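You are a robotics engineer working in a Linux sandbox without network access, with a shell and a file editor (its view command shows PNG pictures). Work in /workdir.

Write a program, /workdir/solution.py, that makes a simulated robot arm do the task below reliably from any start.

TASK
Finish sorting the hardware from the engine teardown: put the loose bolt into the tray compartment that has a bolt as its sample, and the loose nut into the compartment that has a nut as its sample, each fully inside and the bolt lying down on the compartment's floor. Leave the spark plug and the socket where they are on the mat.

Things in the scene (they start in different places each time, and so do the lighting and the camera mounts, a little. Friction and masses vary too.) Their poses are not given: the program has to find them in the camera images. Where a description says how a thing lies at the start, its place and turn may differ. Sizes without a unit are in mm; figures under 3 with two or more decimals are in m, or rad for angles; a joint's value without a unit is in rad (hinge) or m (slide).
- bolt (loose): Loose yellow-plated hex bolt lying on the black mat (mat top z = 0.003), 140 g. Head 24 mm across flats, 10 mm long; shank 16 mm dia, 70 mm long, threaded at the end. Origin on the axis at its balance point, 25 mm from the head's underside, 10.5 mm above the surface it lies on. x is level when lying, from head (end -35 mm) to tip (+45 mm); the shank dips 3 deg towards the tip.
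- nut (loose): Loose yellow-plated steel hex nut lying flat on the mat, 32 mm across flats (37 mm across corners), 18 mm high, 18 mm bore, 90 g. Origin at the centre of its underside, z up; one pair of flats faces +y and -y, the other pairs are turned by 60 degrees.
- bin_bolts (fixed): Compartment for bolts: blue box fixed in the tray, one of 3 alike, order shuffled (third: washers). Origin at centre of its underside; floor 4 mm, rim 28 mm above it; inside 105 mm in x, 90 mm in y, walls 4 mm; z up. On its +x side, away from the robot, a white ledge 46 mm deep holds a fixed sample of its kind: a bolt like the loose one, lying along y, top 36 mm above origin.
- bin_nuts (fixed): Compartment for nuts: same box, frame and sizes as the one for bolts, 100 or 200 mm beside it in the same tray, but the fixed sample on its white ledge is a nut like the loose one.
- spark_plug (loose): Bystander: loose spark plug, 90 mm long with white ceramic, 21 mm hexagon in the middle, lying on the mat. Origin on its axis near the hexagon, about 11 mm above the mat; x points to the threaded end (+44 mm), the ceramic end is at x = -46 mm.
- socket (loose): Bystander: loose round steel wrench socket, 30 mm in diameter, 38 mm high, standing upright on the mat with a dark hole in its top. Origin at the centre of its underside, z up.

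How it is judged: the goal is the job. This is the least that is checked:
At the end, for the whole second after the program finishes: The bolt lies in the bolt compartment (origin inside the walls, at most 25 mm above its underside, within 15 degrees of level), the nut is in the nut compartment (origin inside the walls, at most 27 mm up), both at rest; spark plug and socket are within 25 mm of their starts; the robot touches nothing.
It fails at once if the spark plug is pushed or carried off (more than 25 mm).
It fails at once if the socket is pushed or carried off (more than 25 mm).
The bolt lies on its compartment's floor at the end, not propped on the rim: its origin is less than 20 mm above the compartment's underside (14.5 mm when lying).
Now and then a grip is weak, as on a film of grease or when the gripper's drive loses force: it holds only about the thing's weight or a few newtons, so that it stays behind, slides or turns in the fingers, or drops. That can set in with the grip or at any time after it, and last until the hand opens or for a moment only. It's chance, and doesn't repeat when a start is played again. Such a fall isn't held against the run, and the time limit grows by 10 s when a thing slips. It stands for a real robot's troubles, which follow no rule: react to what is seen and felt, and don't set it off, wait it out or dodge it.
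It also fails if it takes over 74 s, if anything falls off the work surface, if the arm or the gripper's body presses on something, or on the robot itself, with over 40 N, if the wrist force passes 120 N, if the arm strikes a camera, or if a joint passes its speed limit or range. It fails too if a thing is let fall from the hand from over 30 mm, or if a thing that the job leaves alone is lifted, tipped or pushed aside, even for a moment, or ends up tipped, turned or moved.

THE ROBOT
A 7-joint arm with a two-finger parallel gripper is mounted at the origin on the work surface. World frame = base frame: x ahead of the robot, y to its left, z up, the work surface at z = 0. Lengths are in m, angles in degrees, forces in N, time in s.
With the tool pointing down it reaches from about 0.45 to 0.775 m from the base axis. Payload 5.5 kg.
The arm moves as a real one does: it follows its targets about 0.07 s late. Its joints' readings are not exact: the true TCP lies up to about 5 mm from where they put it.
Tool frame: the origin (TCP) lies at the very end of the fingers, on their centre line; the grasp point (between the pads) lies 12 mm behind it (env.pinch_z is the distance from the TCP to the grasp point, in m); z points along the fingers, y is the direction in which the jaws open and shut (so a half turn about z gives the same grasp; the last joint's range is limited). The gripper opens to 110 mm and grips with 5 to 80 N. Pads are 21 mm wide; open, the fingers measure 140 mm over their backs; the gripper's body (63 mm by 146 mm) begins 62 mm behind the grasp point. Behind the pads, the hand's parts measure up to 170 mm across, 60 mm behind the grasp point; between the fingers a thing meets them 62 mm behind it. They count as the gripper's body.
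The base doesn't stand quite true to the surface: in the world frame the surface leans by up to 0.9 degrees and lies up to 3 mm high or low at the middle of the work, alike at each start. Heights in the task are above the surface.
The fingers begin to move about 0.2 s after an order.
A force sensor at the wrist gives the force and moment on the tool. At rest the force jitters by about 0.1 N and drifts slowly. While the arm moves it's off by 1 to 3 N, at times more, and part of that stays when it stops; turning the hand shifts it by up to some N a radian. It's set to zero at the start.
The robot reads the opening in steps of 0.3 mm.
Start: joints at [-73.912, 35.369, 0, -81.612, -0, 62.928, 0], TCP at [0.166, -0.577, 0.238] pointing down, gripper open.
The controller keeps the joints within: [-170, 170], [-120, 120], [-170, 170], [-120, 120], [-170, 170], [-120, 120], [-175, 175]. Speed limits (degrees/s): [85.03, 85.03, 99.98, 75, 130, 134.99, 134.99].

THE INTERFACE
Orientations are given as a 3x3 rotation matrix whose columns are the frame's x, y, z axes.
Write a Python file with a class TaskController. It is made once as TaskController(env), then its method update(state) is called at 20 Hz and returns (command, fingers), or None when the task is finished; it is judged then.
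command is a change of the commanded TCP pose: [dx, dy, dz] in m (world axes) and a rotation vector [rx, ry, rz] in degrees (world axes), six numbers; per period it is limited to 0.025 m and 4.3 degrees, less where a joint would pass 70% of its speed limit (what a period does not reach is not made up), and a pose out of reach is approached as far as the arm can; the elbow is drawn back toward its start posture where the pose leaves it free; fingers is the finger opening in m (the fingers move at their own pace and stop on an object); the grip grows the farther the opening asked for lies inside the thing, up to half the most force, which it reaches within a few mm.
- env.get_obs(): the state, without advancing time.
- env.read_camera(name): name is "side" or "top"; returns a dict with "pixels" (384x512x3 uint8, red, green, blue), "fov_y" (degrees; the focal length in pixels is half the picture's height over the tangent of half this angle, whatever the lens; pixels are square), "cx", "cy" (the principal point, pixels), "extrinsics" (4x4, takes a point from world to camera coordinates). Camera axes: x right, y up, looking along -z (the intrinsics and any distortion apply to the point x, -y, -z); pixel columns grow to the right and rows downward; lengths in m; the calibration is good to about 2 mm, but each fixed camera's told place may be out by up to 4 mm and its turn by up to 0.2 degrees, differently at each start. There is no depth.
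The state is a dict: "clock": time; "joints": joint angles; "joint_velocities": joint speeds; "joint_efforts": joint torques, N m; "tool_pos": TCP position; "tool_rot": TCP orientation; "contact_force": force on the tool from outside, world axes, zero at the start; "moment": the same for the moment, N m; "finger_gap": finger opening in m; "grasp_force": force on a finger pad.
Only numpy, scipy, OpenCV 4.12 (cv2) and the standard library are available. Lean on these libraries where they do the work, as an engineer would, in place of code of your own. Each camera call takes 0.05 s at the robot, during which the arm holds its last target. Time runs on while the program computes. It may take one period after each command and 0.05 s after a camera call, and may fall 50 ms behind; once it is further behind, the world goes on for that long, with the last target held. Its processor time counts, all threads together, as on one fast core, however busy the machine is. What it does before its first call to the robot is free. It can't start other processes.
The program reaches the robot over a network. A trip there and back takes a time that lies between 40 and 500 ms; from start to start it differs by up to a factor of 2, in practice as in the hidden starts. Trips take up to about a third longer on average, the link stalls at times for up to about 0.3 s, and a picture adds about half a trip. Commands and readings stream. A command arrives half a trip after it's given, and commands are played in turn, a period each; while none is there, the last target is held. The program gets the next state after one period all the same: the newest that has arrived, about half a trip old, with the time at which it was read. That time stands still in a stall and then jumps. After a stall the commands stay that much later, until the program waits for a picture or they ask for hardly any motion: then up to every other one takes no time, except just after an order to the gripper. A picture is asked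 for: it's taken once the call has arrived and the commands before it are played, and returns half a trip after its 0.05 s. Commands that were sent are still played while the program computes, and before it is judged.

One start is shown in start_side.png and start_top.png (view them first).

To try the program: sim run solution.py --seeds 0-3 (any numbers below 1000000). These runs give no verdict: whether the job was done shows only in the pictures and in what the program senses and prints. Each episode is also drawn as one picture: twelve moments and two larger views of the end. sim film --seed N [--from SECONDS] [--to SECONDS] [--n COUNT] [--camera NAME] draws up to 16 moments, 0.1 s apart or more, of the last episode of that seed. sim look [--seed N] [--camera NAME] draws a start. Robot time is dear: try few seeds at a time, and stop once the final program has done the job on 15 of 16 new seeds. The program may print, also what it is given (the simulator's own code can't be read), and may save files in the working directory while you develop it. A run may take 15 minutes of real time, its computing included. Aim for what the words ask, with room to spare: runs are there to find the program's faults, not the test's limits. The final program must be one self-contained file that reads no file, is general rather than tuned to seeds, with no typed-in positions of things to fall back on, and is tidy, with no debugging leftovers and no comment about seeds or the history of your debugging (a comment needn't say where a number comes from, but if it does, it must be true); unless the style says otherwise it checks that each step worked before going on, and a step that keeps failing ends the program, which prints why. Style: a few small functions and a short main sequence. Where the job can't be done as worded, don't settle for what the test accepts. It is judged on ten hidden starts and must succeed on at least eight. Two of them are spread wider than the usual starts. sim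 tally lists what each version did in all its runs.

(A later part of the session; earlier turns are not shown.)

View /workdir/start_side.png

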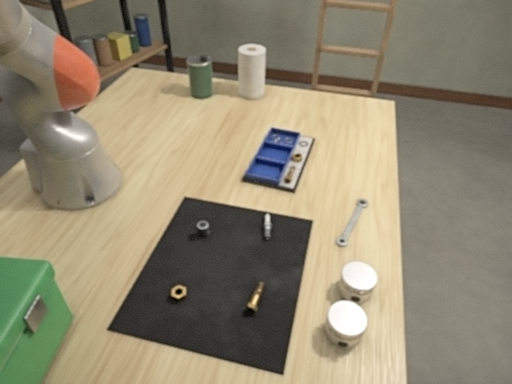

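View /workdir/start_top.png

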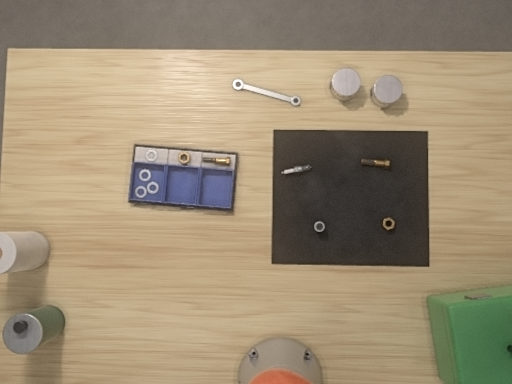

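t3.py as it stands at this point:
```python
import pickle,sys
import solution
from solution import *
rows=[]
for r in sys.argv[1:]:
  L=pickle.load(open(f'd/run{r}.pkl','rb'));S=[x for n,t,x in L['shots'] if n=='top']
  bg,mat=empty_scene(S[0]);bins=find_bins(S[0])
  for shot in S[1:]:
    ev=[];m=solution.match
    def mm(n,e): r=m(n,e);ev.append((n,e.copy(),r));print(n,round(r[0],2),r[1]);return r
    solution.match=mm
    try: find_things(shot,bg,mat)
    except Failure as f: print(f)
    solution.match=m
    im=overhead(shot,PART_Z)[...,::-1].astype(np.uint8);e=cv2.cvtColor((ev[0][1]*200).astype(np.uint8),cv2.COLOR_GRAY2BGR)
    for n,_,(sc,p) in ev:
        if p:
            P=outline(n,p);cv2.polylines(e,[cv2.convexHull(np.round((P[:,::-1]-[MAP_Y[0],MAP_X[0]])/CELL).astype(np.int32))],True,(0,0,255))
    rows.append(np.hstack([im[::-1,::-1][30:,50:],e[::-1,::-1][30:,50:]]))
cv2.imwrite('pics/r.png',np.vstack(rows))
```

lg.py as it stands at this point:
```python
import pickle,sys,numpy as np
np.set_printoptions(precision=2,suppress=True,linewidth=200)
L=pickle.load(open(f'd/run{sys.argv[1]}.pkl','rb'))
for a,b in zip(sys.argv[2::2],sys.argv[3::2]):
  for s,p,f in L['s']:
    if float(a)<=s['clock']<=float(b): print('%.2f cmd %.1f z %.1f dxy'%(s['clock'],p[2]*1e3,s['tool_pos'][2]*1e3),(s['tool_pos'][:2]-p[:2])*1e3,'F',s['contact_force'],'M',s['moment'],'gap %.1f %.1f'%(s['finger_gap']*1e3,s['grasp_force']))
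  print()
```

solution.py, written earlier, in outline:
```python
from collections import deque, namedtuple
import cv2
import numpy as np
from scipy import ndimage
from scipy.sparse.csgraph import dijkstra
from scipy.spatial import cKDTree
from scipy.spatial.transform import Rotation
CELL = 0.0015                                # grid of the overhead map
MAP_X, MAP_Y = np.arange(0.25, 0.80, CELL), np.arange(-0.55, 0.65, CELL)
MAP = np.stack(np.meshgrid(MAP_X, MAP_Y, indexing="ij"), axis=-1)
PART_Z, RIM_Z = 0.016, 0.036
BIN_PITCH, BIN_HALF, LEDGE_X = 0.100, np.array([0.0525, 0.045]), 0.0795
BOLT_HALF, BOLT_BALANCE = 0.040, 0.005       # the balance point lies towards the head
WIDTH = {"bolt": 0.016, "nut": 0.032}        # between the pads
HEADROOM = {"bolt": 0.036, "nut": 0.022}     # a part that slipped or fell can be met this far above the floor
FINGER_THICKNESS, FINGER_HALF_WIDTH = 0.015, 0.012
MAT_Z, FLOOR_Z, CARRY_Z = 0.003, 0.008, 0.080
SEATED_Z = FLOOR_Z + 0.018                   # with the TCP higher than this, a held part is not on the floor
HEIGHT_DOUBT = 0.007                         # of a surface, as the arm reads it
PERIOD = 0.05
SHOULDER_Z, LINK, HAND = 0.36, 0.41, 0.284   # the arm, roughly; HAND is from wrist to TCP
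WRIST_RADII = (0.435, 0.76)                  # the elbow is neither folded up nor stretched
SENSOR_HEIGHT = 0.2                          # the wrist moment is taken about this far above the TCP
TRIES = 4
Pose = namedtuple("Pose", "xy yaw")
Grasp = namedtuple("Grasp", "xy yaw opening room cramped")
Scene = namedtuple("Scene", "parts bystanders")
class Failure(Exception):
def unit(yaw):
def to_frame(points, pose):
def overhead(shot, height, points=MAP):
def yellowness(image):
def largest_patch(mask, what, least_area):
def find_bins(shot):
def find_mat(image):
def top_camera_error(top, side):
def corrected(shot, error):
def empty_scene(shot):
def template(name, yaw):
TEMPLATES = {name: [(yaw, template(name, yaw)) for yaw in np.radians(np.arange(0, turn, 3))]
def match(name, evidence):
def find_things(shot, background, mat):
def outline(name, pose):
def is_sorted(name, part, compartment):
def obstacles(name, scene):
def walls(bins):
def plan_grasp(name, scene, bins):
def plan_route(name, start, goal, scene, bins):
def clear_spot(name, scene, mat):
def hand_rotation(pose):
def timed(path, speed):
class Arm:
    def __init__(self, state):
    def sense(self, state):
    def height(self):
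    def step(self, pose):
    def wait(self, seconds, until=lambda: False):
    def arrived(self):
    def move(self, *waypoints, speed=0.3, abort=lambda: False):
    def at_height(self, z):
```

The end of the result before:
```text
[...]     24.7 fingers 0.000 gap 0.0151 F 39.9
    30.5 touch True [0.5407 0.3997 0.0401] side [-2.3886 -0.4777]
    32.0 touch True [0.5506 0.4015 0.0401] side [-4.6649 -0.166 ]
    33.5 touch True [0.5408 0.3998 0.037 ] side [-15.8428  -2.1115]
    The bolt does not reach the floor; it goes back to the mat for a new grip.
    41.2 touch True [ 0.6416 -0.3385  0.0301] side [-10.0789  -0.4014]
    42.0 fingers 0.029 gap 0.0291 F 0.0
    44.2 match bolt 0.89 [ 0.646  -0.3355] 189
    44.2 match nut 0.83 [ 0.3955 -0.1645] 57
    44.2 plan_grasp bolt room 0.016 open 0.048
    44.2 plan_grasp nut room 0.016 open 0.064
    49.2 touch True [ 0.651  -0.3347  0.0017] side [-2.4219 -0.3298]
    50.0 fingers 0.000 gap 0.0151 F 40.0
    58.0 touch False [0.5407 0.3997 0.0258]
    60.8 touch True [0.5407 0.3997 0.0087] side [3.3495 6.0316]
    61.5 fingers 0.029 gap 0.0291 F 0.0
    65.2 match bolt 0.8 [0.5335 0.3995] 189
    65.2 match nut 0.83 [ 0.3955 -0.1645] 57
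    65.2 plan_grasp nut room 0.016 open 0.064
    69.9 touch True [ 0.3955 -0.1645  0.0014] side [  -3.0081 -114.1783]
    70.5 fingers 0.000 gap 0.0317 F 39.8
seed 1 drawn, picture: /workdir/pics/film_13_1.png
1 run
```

```bash
cd /workdir; python3 t3.py 219936694 219995439 >/dev/null; python3 lg.py 219995439 29.8 33.6 40.3 41.3 | cut -c1-130; python3 lg.py 219936694 15.5 16.3 | cut -c1-130; sim tally
```

View /workdir/pics/r.png

```text
29.81 cmd 38.2 z 40.4 dxy [-0.06 -0.04] F [-0.01  0.62 -1.57] M [-0.02 -0.   -0.  ] gap 15.1 39.9
29.85 cmd 37.7 z 39.9 dxy [-0.06 -0.04] F [ 0.45  0.6  -1.69] M [-0.02 -0.01 -0.  ] gap 15.1 39.9
29.91 cmd 37.1 z 39.3 dxy [-0.07 -0.04] F [ 0.38  0.48 -1.51] M [-0.01 -0.01 -0.01] gap 15.1 39.9
29.96 cmd 36.6 z 38.8 dxy [-0.05 -0.03] F [ 0.42  0.7  -1.5 ] M [ 0.   -0.01 -0.02] gap 15.1 39.9
30.01 cmd 35.9 z 38.1 dxy [-0.05 -0.04] F [ 0.38  0.85 -1.46] M [-0.02 -0.01 -0.01] gap 15.1 39.9
30.06 cmd 35.4 z 37.6 dxy [-0.05 -0.04] F [0.67 0.6  0.09] M [-0.02 -0.05 -0.01] gap 15.1 39.8
30.11 cmd 40.1 z 37.1 dxy [0.03 0.  ] F [0.95 0.47 2.71] M [-0.04 -0.1  -0.01] gap 15.1 39.8
30.16 cmd 40.1 z 36.7 dxy [0.15 0.05] F [1.64 0.55 5.09] M [-0.05 -0.16 -0.01] gap 15.1 39.8
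30.21 cmd 40.1 z 36.2 dxy [0.29 0.1 ] F [2.57 0.71 7.9 ] M [-0.07 -0.25  0.  ] gap 15.1 39.8
30.26 cmd 40.1 z 36.8 dxy [0.12 0.  ] F [-0.85  0.51 -3.21] M [-0.02  0.2  -0.01] gap 15.1 39.9
30.31 cmd 40.1 z 39.1 dxy [-0.08 -0.07] F [0.11 0.55 0.74] M [-0.01  0.   -0.02] gap 15.1 40.1
30.36 cmd 40.1 z 40.1 dxy [0.06 0.04] F [ 0.4   0.87 -0.88] M [-0.   -0.02 -0.01] gap 15.1 40.1
30.40 cmd 40.1 z 40.2 dxy [0.03 0.02] F [ 0.34  0.86 -1.68] M [-0.01 -0.   -0.01] gap 15.1 40.1
30.46 cmd 40.1 z 40.1 dxy [-0.03 -0.02] F [ 0.1   0.69 -1.74] M [-0.02 -0.01 -0.01] gap 15.1 40.1
30.51 cmd 40.1 z 40.1 dxy [-0.26 -0.07] F [ 0.4   0.5  -1.75] M [-0.01 -0.01 -0.01] gap 15.1 40.1
30.56 cmd 40.1 z 40.1 dxy [-0.69 -0.15] F [ 0.19  0.65 -1.64] M [-0.02 -0.01 -0.01] gap 15.1 40.1
30.61 cmd 40.1 z 40.0 dxy [-1.32 -0.26] F [ 0.1   0.99 -1.38] M [-0.02 -0.   -0.02] gap 15.1 40.1
30.66 cmd 40.1 z 40.0 dxy [-2.13 -0.4 ] F [ 0.16  0.57 -1.7 ] M [-0.01  0.   -0.01] gap 15.1 40.1
30.71 cmd 40.1 z 40.0 dxy [-2.97 -0.55] F [-0.09  0.68 -1.35] M [-0.01 -0.01 -0.02] gap 15.1 40.1
30.76 cmd 40.1 z 40.0 dxy [-3.82 -0.69] F [ 0.01  0.55 -1.8 ] M [-0.    0.01 -0.02] gap 15.1 40.1
30.80 cmd 40.1 z 40.0 dxy [-4.68 -0.88] F [ 0.    0.45 -1.39] M [-0.03  0.   -0.02] gap 15.1 40.1
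30.86 cmd 40.1 z 40.0 dxy [-4.91 -0.92] F [-0.05  0.63 -1.51] M [-0.02  0.01 -0.01] gap 15.1 40.1
30.91 cmd 40.1 z 40.0 dxy [-4.86 -0.88] F [ 0.33  0.55 -1.6 ] M [-0.02  0.   -0.01] gap 15.1 40.1
30.96 cmd 40.1 z 40.0 dxy [-4.38 -0.79] F [ 0.3   0.55 -1.87] M [-0.01 -0.01 -0.01] gap 15.1 40.1
31.00 cmd 40.1 z 40.1 dxy [-3.82 -0.7 ] F [ 0.5   0.41 -1.58] M [-0.01 -0.02 -0.01] gap 15.1 40.1
31.06 cmd 40.1 z 40.0 dxy [-2.75 -0.52] F [ 0.2   0.58 -1.66] M [-0.01 -0.02 -0.01] gap 15.1 40.1
31.11 cmd 40.1 z 40.0 dxy [-1.9  -0.37] F [ 0.45  0.7  -2.03] M [-0.01 -0.03 -0.01] gap 15.1 40.1
31.16 cmd 39.4 z 40.0 dxy [-1.13 -0.24] F [ 0.29  0.53 -1.97] M [-0.02 -0.03 -0.02] gap 15.1 40.1
31.21 cmd 38.7 z 40.0 dxy [-0.57 -0.15] F [ 0.38  0.89 -1.7 ] M [-0.02 -0.03  0.  ] gap 15.1 40.1
31.25 cmd 37.9 z 40.0 dxy [-0.28 -0.08] F [ 0.53  0.89 -1.63] M [-0.02 -0.03 -0.01] gap 15.1 40.1
31.31 cmd 37.7 z 39.9 dxy [-0.07  0.03] F [ 0.29  0.59 -1.09] M [-0.   -0.02 -0.02] gap 15.1 40.1
31.36 cmd 37.1 z 39.3 dxy [-0.02 -0.  ] F [ 0.12  0.44 -1.16] M [-0.01 -0.01 -0.01] gap 15.1 40.1
31.41 cmd 36.4 z 38.6 dxy [-0.04 -0.03] F [ 0.36  0.27 -1.39] M [-0.01  0.   -0.01] gap 15.1 40.1
31.46 cmd 35.7 z 37.9 dxy [-0.07 -0.04] F [ 0.18  0.79 -1.49] M [-0.01 -0.   -0.01] gap 15.1 40.1
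31.50 cmd 35.4 z 37.6 dxy [-0.06 -0.05] F [0.09 0.49 0.07] M [-0.03 -0.02 -0.01] gap 15.1 40.1
31.55 cmd 40.2 z 37.2 dxy [ 0.03 -0.  ] F [1.16 0.48 2.35] M [-0.03 -0.09 -0.01] gap 15.1 40.0
31.61 cmd 40.2 z 36.6 dxy [0.18 0.06] F [1.92 0.37 6.18] M [-0.05 -0.17  0.  ] gap 15.1 39.9
31.66 cmd 40.2 z 36.1 dxy [0.32 0.12] F [2.9  0.34 8.77] M [-0.06 -0.25 -0.  ] gap 15.1 39.8
31.71 cmd 40.2 z 36.8 dxy [0.15 0.01] F [-0.79  0.62 -3.26] M [-0.03  0.2  -0.01] gap 15.1 39.9
31.76 cmd 40.2 z 39.1 dxy [-0.06 -0.06] F [0.33 0.76 0.91] M [-0.01 -0.01 -0.01] gap 15.1 40.1
31.80 cmd 40.2 z 40.1 dxy [0.07 0.04] F [ 0.26  0.76 -0.53] M [-0.   -0.03 -0.01] gap 15.1 40.1
31.86 cmd 40.2 z 40.2 dxy [0.02 0.01] F [-0.26  0.46 -1.52] M [-0.   -0.   -0.01] gap 15.1 40.1
31.90 cmd 40.2 z 40.2 dxy [-0.03 -0.02] F [ 0.04  0.36 -1.88] M [-0.02  0.   -0.01] gap 15.1 40.1
31.96 cmd 40.2 z 40.1 dxy [-0.05 -0.03] F [ 0.13  0.73 -1.56] M [-0.01 -0.01 -0.02] gap 15.1 40.1
32.00 cmd 40.2 z 40.1 dxy [ 0.15 -0.  ] F [ 0.22  0.56 -1.58] M [-0.01 -0.   -0.01] gap 15.1 40.1
32.06 cmd 40.2 z 40.1 dxy [0.58 0.08] F [ 0.15  0.48 -1.69] M [-0.01 -0.   -0.01] gap 15.1 40.1
32.11 cmd 40.2 z 40.1 dxy [1.21 0.19] F [ 0.15  0.58 -1.37] M [-0.02 -0.   -0.01] gap 15.1 40.1
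32.16 cmd 40.2 z 40.1 dxy [2.03 0.34] F [ 0.11  0.47 -1.74] M [-0.01 -0.02 -0.01] gap 15.1 40.1
32.21 cmd 40.2 z 40.1 dxy [2.86 0.47] F [ 0.25  0.63 -1.48] M [-0.01 -0.02 -0.01] gap 15.1 40.1
32.26 cmd 40.2 z 40.1 dxy [3.7  0.61] F [ 0.08  0.72 -1.8 ] M [-0.02 -0.02  0.  ] gap 15.1 40.1
32.30 cmd 40.2 z 40.1 dxy [4.59 0.77] F [ 0.26  0.54 -1.6 ] M [-0.01 -0.02 -0.01] gap 15.1 40.1
32.35 cmd 40.2 z 40.1 dxy [4.94 0.82] F [ 0.19  0.7  -1.48] M [-0.02 -0.01  0.01] gap 15.1 40.1
32.41 cmd 40.2 z 40.1 dxy [4.73 0.79] F [ 0.33  1.04 -1.68] M [-0.   -0.02 -0.01] gap 15.1 40.1
32.45 cmd 40.2 z 40.1 dxy [4.48 0.75] F [ 0.17  0.9  -1.75] M [-0.01  0.   -0.  ] gap 15.1 40.1
32.51 cmd 40.2 z 40.1 dxy [3.48 0.58] F [ 0.18  0.51 -1.31] M [-0.01  0.   -0.01] gap 15.1 40.1
32.56 cmd 40.2 z 40.1 dxy [2.63 0.44] F [ 0.04  0.53 -1.71] M [-0.02  0.02 -0.  ] gap 15.1 40.1
32.60 cmd 40.2 z 40.1 dxy [1.94 0.32] F [ 0.04  0.39 -1.93] M [-0.02  0.02 -0.02] gap 15.1 40.1
32.66 cmd 39.4 z 40.1 dxy [1.06 0.2 ] F [ 0.12  0.41 -1.3 ] M [-0.02  0.01 -0.01] gap 15.1 40.1
32.71 cmd 38.7 z 40.1 dxy [0.47 0.07] F [-0.27  0.57 -1.55] M [-0.03  0.01 -0.01] gap 15.1 40.1
32.76 cmd 38.0 z 40.1 dxy [ 0.11 -0.  ] F [-0.15  0.65 -1.38] M [-0.02  0.   -0.02] gap 15.1 40.1
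32.81 cmd 37.8 z 40.0 dxy [-0.02 -0.01] F [ 0.25  0.77 -0.91] M [-0.   -0.01 -0.01] gap 15.1 40.1
32.86 cmd 37.2 z 39.4 dxy [-0.03 -0.  ] F [ 0.05  0.39 -1.13] M [-0.01 -0.01 -0.01] gap 15.1 40.1
32.91 cmd 36.5 z 38.7 dxy [-0.04 -0.02] F [ 0.24  0.74 -1.26] M [-0.02 -0.01 -0.01] gap 15.1 40.1
32.96 cmd 35.8 z 38.0 dxy [-0.07 -0.05] F [ 0.06  0.69 -1.9 ] M [-0.03 -0.02 -0.01] gap 15.1 40.1
33.01 cmd 35.4 z 37.6 dxy [-0.06 -0.04] F [ 0.13  0.81 -0.24] M [-0.02 -0.01 -0.01] gap 15.1 40.1
33.06 cmd 34.9 z 37.1 dxy [ 0.02 -0.  ] F [1.05 0.33 2.34] M [-0.04 -0.1  -0.01] gap 15.1 40.0
33.11 cmd 34.4 z 36.6 dxy [0.15 0.05] F [2.02 0.48 5.87] M [-0.05 -0.22  0.  ] gap 15.1 39.9
33.16 cmd 36.9 z 36.1 dxy [0.29 0.11] F [2.49 0.66 8.67] M [-0.05 -0.22  0.  ] gap 15.1 39.8
33.21 cmd 36.9 z 35.8 dxy [0.42 0.16] F [ 3.3   0.56 11.15] M [-0.1  -0.31  0.01] gap 15.1 39.8
33.26 cmd 36.9 z 35.5 dxy [0.57 0.21] F [ 3.95  0.38 13.75] M [-0.09 -0.34  0.  ] gap 15.1 39.8
33.30 cmd 36.9 z 35.5 dxy [0.53 0.22] F [2.62 1.61 8.41] M [ 0.14 -0.05 -0.04] gap 15.1 39.9
33.36 cmd 36.9 z 36.6 dxy [0.09 0.09] F [-0.74  0.42  2.13] M [-0.09  0.2  -0.  ] gap 15.1 40.0
33.40 cmd 36.9 z 37.0 dxy [0.06 0.06] F [-0.05  0.39  1.21] M [-0.05  0.06 -0.01] gap 15.1 40.1
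33.46 cmd 36.9 z 37.0 dxy [0.05 0.03] F [0.39 0.48 0.96] M [-0.02  0.   -0.01] gap 15.1 40.1
33.51 cmd 36.9 z 37.0 dxy [0.05 0.02] F [0.62 0.6  1.15] M [-0.02  0.   -0.01] gap 15.1 40.1
33.56 cmd 37.8 z 37.0 dxy [0.05 0.02] F [0.43 0.73 1.17] M [-0.02 -0.02 -0.01] gap 15.1 40.1

40.31 cmd 32.2 z 34.4 dxy [-0.06  0.03] F [ 0.27  0.71 -1.17] M [-0.   -0.   -0.01] gap 15.1 40.2
40.36 cmd 31.6 z 33.8 dxy [-0.06  0.03] F [ 0.12  0.16 -1.38] M [-0.    0.01 -0.01] gap 15.1 40.2
40.41 cmd 31.0 z 33.2 dxy [-0.07  0.03] F [ 0.18  0.4  -1.41] M [-0.02  0.01 -0.01] gap 15.1 40.2
40.45 cmd 30.5 z 32.7 dxy [-0.07  0.04] F [-0.17  0.67 -1.68] M [-0.01  0.01 -0.01] gap 15.1 40.2
40.51 cmd 29.9 z 32.1 dxy [-0.07  0.03] F [ 0.22  0.73 -1.5 ] M [-0.   -0.   -0.01] gap 15.1 40.2
40.54 cmd 29.5 z 31.7 dxy [-0.06  0.03] F [ 0.11  0.86 -1.74] M [-0.01 -0.   -0.01] gap 15.1 40.2
40.61 cmd 28.8 z 30.9 dxy [-0.06  0.03] F [ 0.32  0.47 -0.47] M [-0.01  0.   -0.01] gap 15.1 40.1
40.66 cmd 28.2 z 30.4 dxy [-0.01  0.02] F [0.77 0.51 1.14] M [ 0.05 -0.03 -0.02] gap 15.1 40.1
40.71 cmd 27.8 z 30.0 dxy [0.08 0.01] F [1.09 1.25 3.2 ] M [ 0.1  -0.07 -0.03] gap 15.1 40.0
40.76 cmd 27.4 z 29.6 dxy [0.18 0.  ] F [1.84 1.66 5.87] M [ 0.2  -0.13 -0.04] gap 15.1 40.0
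40.81 cmd 29.9 z 29.1 dxy [ 0.32 -0.  ] F [2.55 2.13 8.87] M [ 0.29 -0.24 -0.04] gap 15.1 39.9
40.86 cmd 29.9 z 28.7 dxy [ 0.46 -0.  ] F [ 3.05  2.33 11.34] M [ 0.36 -0.31 -0.05] gap 15.1 39.9
40.91 cmd 29.9 z 28.4 dxy [0.58 0.  ] F [ 3.79  2.93 13.35] M [ 0.43 -0.35 -0.05] gap 15.1 39.9
40.96 cmd 29.9 z 28.6 dxy [0.52 0.05] F [1.67 1.62 6.39] M [ 0.13  0.02 -0.03] gap 15.1 39.9
41.00 cmd 29.9 z 29.5 dxy [0.17 0.04] F [-0.54  1.05  2.33] M [ 0.07  0.26 -0.03] gap 15.1 40.0
41.05 cmd 29.9 z 30.0 dxy [ 0.1  -0.02] F [0.39 1.26 2.21] M [ 0.1   0.03 -0.02] gap 15.1 40.0
41.11 cmd 29.9 z 30.1 dxy [ 0.11 -0.  ] F [0.53 1.01 1.93] M [ 0.08  0.   -0.02] gap 15.1 40.0
41.16 cmd 29.9 z 30.1 dxy [0.1  0.01] F [0.82 1.   2.37] M [ 0.07 -0.   -0.03] gap 15.1 40.0
41.21 cmd 29.9 z 30.1 dxy [0.09 0.01] F [0.7  0.92 2.17] M [ 0.07 -0.02 -0.02] gap 15.1 40.0
41.26 cmd 29.9 z 30.0 dxy [0.09 0.01] F [0.84 0.87 2.25] M [ 0.08 -0.01 -0.02] gap 15.1 40.0

15.54 cmd 32.1 z 34.3 dxy [-0.06 -0.03] F [-0.6  -0.03 -1.05] M [-0.01  0.    0.01] gap 15.1 40.0
15.60 cmd 31.5 z 33.7 dxy [-0.04 -0.02] F [-0.47  0.08 -1.45] M [-0.01  0.01  0.02] gap 15.1 40.0
15.64 cmd 31.0 z 33.2 dxy [-0.03 -0.02] F [-0.72  0.1  -1.12] M [-0.01 -0.    0.01] gap 15.1 40.0
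15.69 cmd 30.4 z 32.6 dxy [-0.06 -0.03] F [-0.56 -0.03 -1.25] M [-0.   -0.    0.01] gap 15.1 40.0
15.73 cmd 30.0 z 32.2 dxy [-0.06 -0.04] F [-0.75  0.27 -1.28] M [-0.02  0.01  0.02] gap 15.1 40.0
15.80 cmd 29.5 z 31.7 dxy [-0.04 -0.02] F [-0.82 -0.24  1.  ] M [-0.03  0.05  0.02] gap 15.1 40.0
15.83 cmd 34.4 z 31.4 dxy [-0.02  0.  ] F [-1.66 -0.53  2.98] M [-0.04  0.09  0.02] gap 15.1 40.0
15.89 cmd 34.4 z 30.9 dxy [0.04 0.06] F [-2.86 -0.31  7.34] M [-0.07  0.21  0.01] gap 15.1 40.0
15.94 cmd 34.4 z 30.6 dxy [0.07 0.12] F [-4.17 -0.49 10.66] M [-0.11  0.34 -0.  ] gap 15.1 40.0
16.00 cmd 34.4 z 30.4 dxy [0.08 0.15] F [-2.21 -0.07  9.02] M [-0.02 -0.03  0.01] gap 15.1 40.0
16.05 cmd 34.4 z 32.3 dxy [-0.06  0.01] F [-1.53 -0.47 -0.9 ] M [-0.05  0.08  0.02] gap 15.1 40.0
16.08 cmd 34.4 z 33.7 dxy [0.01 0.02] F [-0.45  0.06  1.16] M [-0.01 -0.    0.02] gap 15.1 40.0
16.14 cmd 34.4 z 34.5 dxy [0.09 0.04] F [-0.4   0.01 -1.03] M [-0.02  0.01  0.01] gap 15.1 40.0
16.19 cmd 34.4 z 34.5 dxy [0.01 0.  ] F [-0.68 -0.2  -1.31] M [-0.02  0.01  0.01] gap 15.1 40.0
16.24 cmd 34.4 z 34.4 dxy [ 0.19 -0.03] F [-0.85  0.   -1.38] M [-0.02  0.01  0.01] gap 15.1 40.0
16.30 cmd 34.4 z 34.4 dxy [ 0.59 -0.05] F [-0.51  0.04 -1.42] M [-0.01  0.01  0.02] gap 15.1 40.0

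version 1, probe.py: 1 runs, on seeds 0; peak wrist force 0 N, highest fall 0 mm, largest shift of a thing to be left alone 0 mm
version 2, probe.py: 7 runs, on seeds 1-7; peak wrist force 0 N, highest fall 0 mm, largest shift of a thing to be left alone 0 mm
version 3, dev.py: 1 runs, on seeds 0; peak wrist force 112 N, highest fall 0 mm, largest shift of a thing to be left alone 0 mm
version 4, dev.py: 2 runs, on seeds 1-2; peak wrist force 32 N, highest fall 1 mm, largest shift of a thing to be left alone 0 mm
version 5, dev1.py: 1 runs, on seeds 6; peak wrist force 57 N, highest fall 7 mm, largest shift of a thing to be left alone 0 mm
version 6, dev2.py: 1 runs, on seeds 1; peak wrist force 43 N, highest fall 12 mm, largest shift of a thing to be left alone 0 mm
The program as it stands hasn't run.
```

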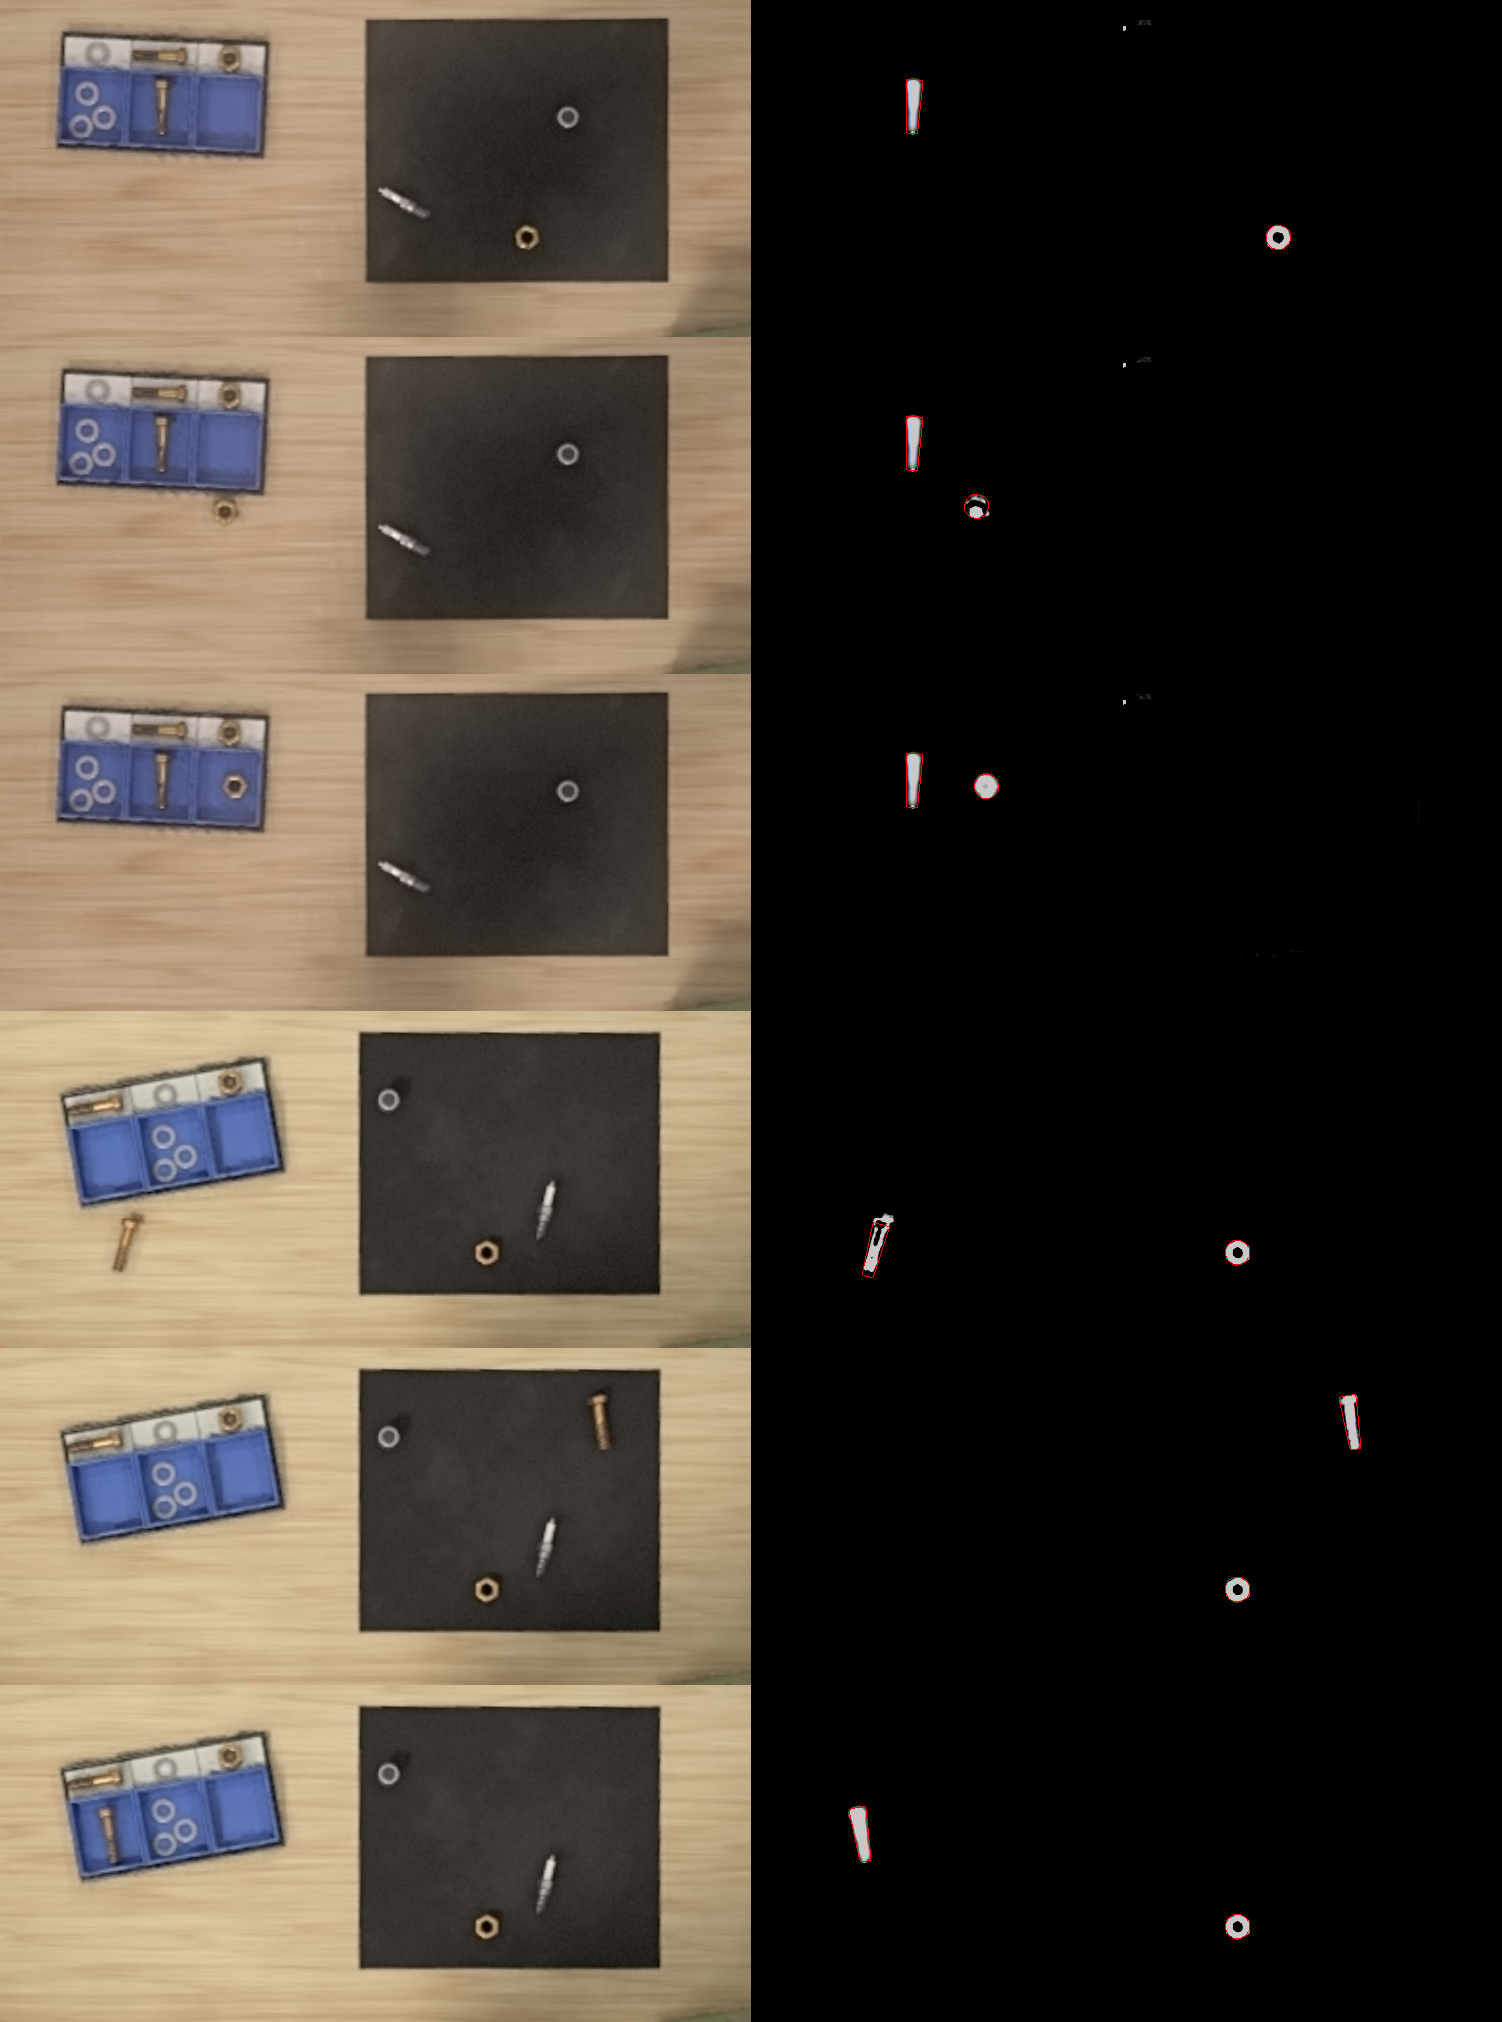

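```bash
cd /workdir; cat > t6.py <<'E'
import pickle
from solution import *
rows=[]
for r,k,c in(('219936694',2,(.497,.235)),('219995439',1,(.412,.385))):
  L=pickle.load(open(f'd/run{r}.pkl','rb'));S=[x for n,t,x in L['shots'] if n=='top']
  bg,mat=empty_scene(S[0]);im=overhead(S[k],PART_Z)
  Y=lambda a:cv2.GaussianBlur(a@np.float32([.3,.59,.11]),(0,0),3)
  res=yellowness(im)-yellowness(bg)*Y(im)/Y(bg)
  d=abs(im-bg).max(2)
  i,j=int((c[0]-MAP_X[0])/CELL),int((c[1]-MAP_Y[0])/CELL)
  g=lambda x:cv2.cvtColor(np.clip(x,0,255).astype(np.uint8),cv2.COLOR_GRAY2BGR)
  print(res[i,j-20:j+20:2].round(),res[i-20:i+20:2,j].round(),np.percentile(res,[.1,50,99]))
  rows.append(np.hstack([cv2.resize(a[i-45:i+45,j-45:j+45],None,fx=5,fy=5) for a in(im[...,::-1].astype(np.uint8),g(res*6+60),g(d*6))]))
cv2.imwrite('pics/r.png',np.vstack(rows))
E
python3 t6.py
```

View /workdir/pics/r.png

```text
[ 0.  1.  1.  2.  5.  8. 10. 12. 12. 11. 10.  9.  9.  9. 10. 11. 11.  9.
  6.  3.] [ 3.  5.  7.  9. 11. 13. 13. 13. 12. 11. 10. 10.  9.  8.  9.  7.  5.  2.
 -2. -4.] [-10.15010986  -0.08190155   4.44936047]
[ 2.  2.  2.  3.  4.  6.  8. 16. 24. 32. 35. 35. 32. 26. 17. 10.  5.  2.
  1.  1.] [12. 14. 16. 18. 21. 24. 28. 31. 35. 35. 35. 36. 34. 35. 34. 33. 32. 30.
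 28. 26.] [-6.67614213 -0.0803566   5.3672689 ]
```

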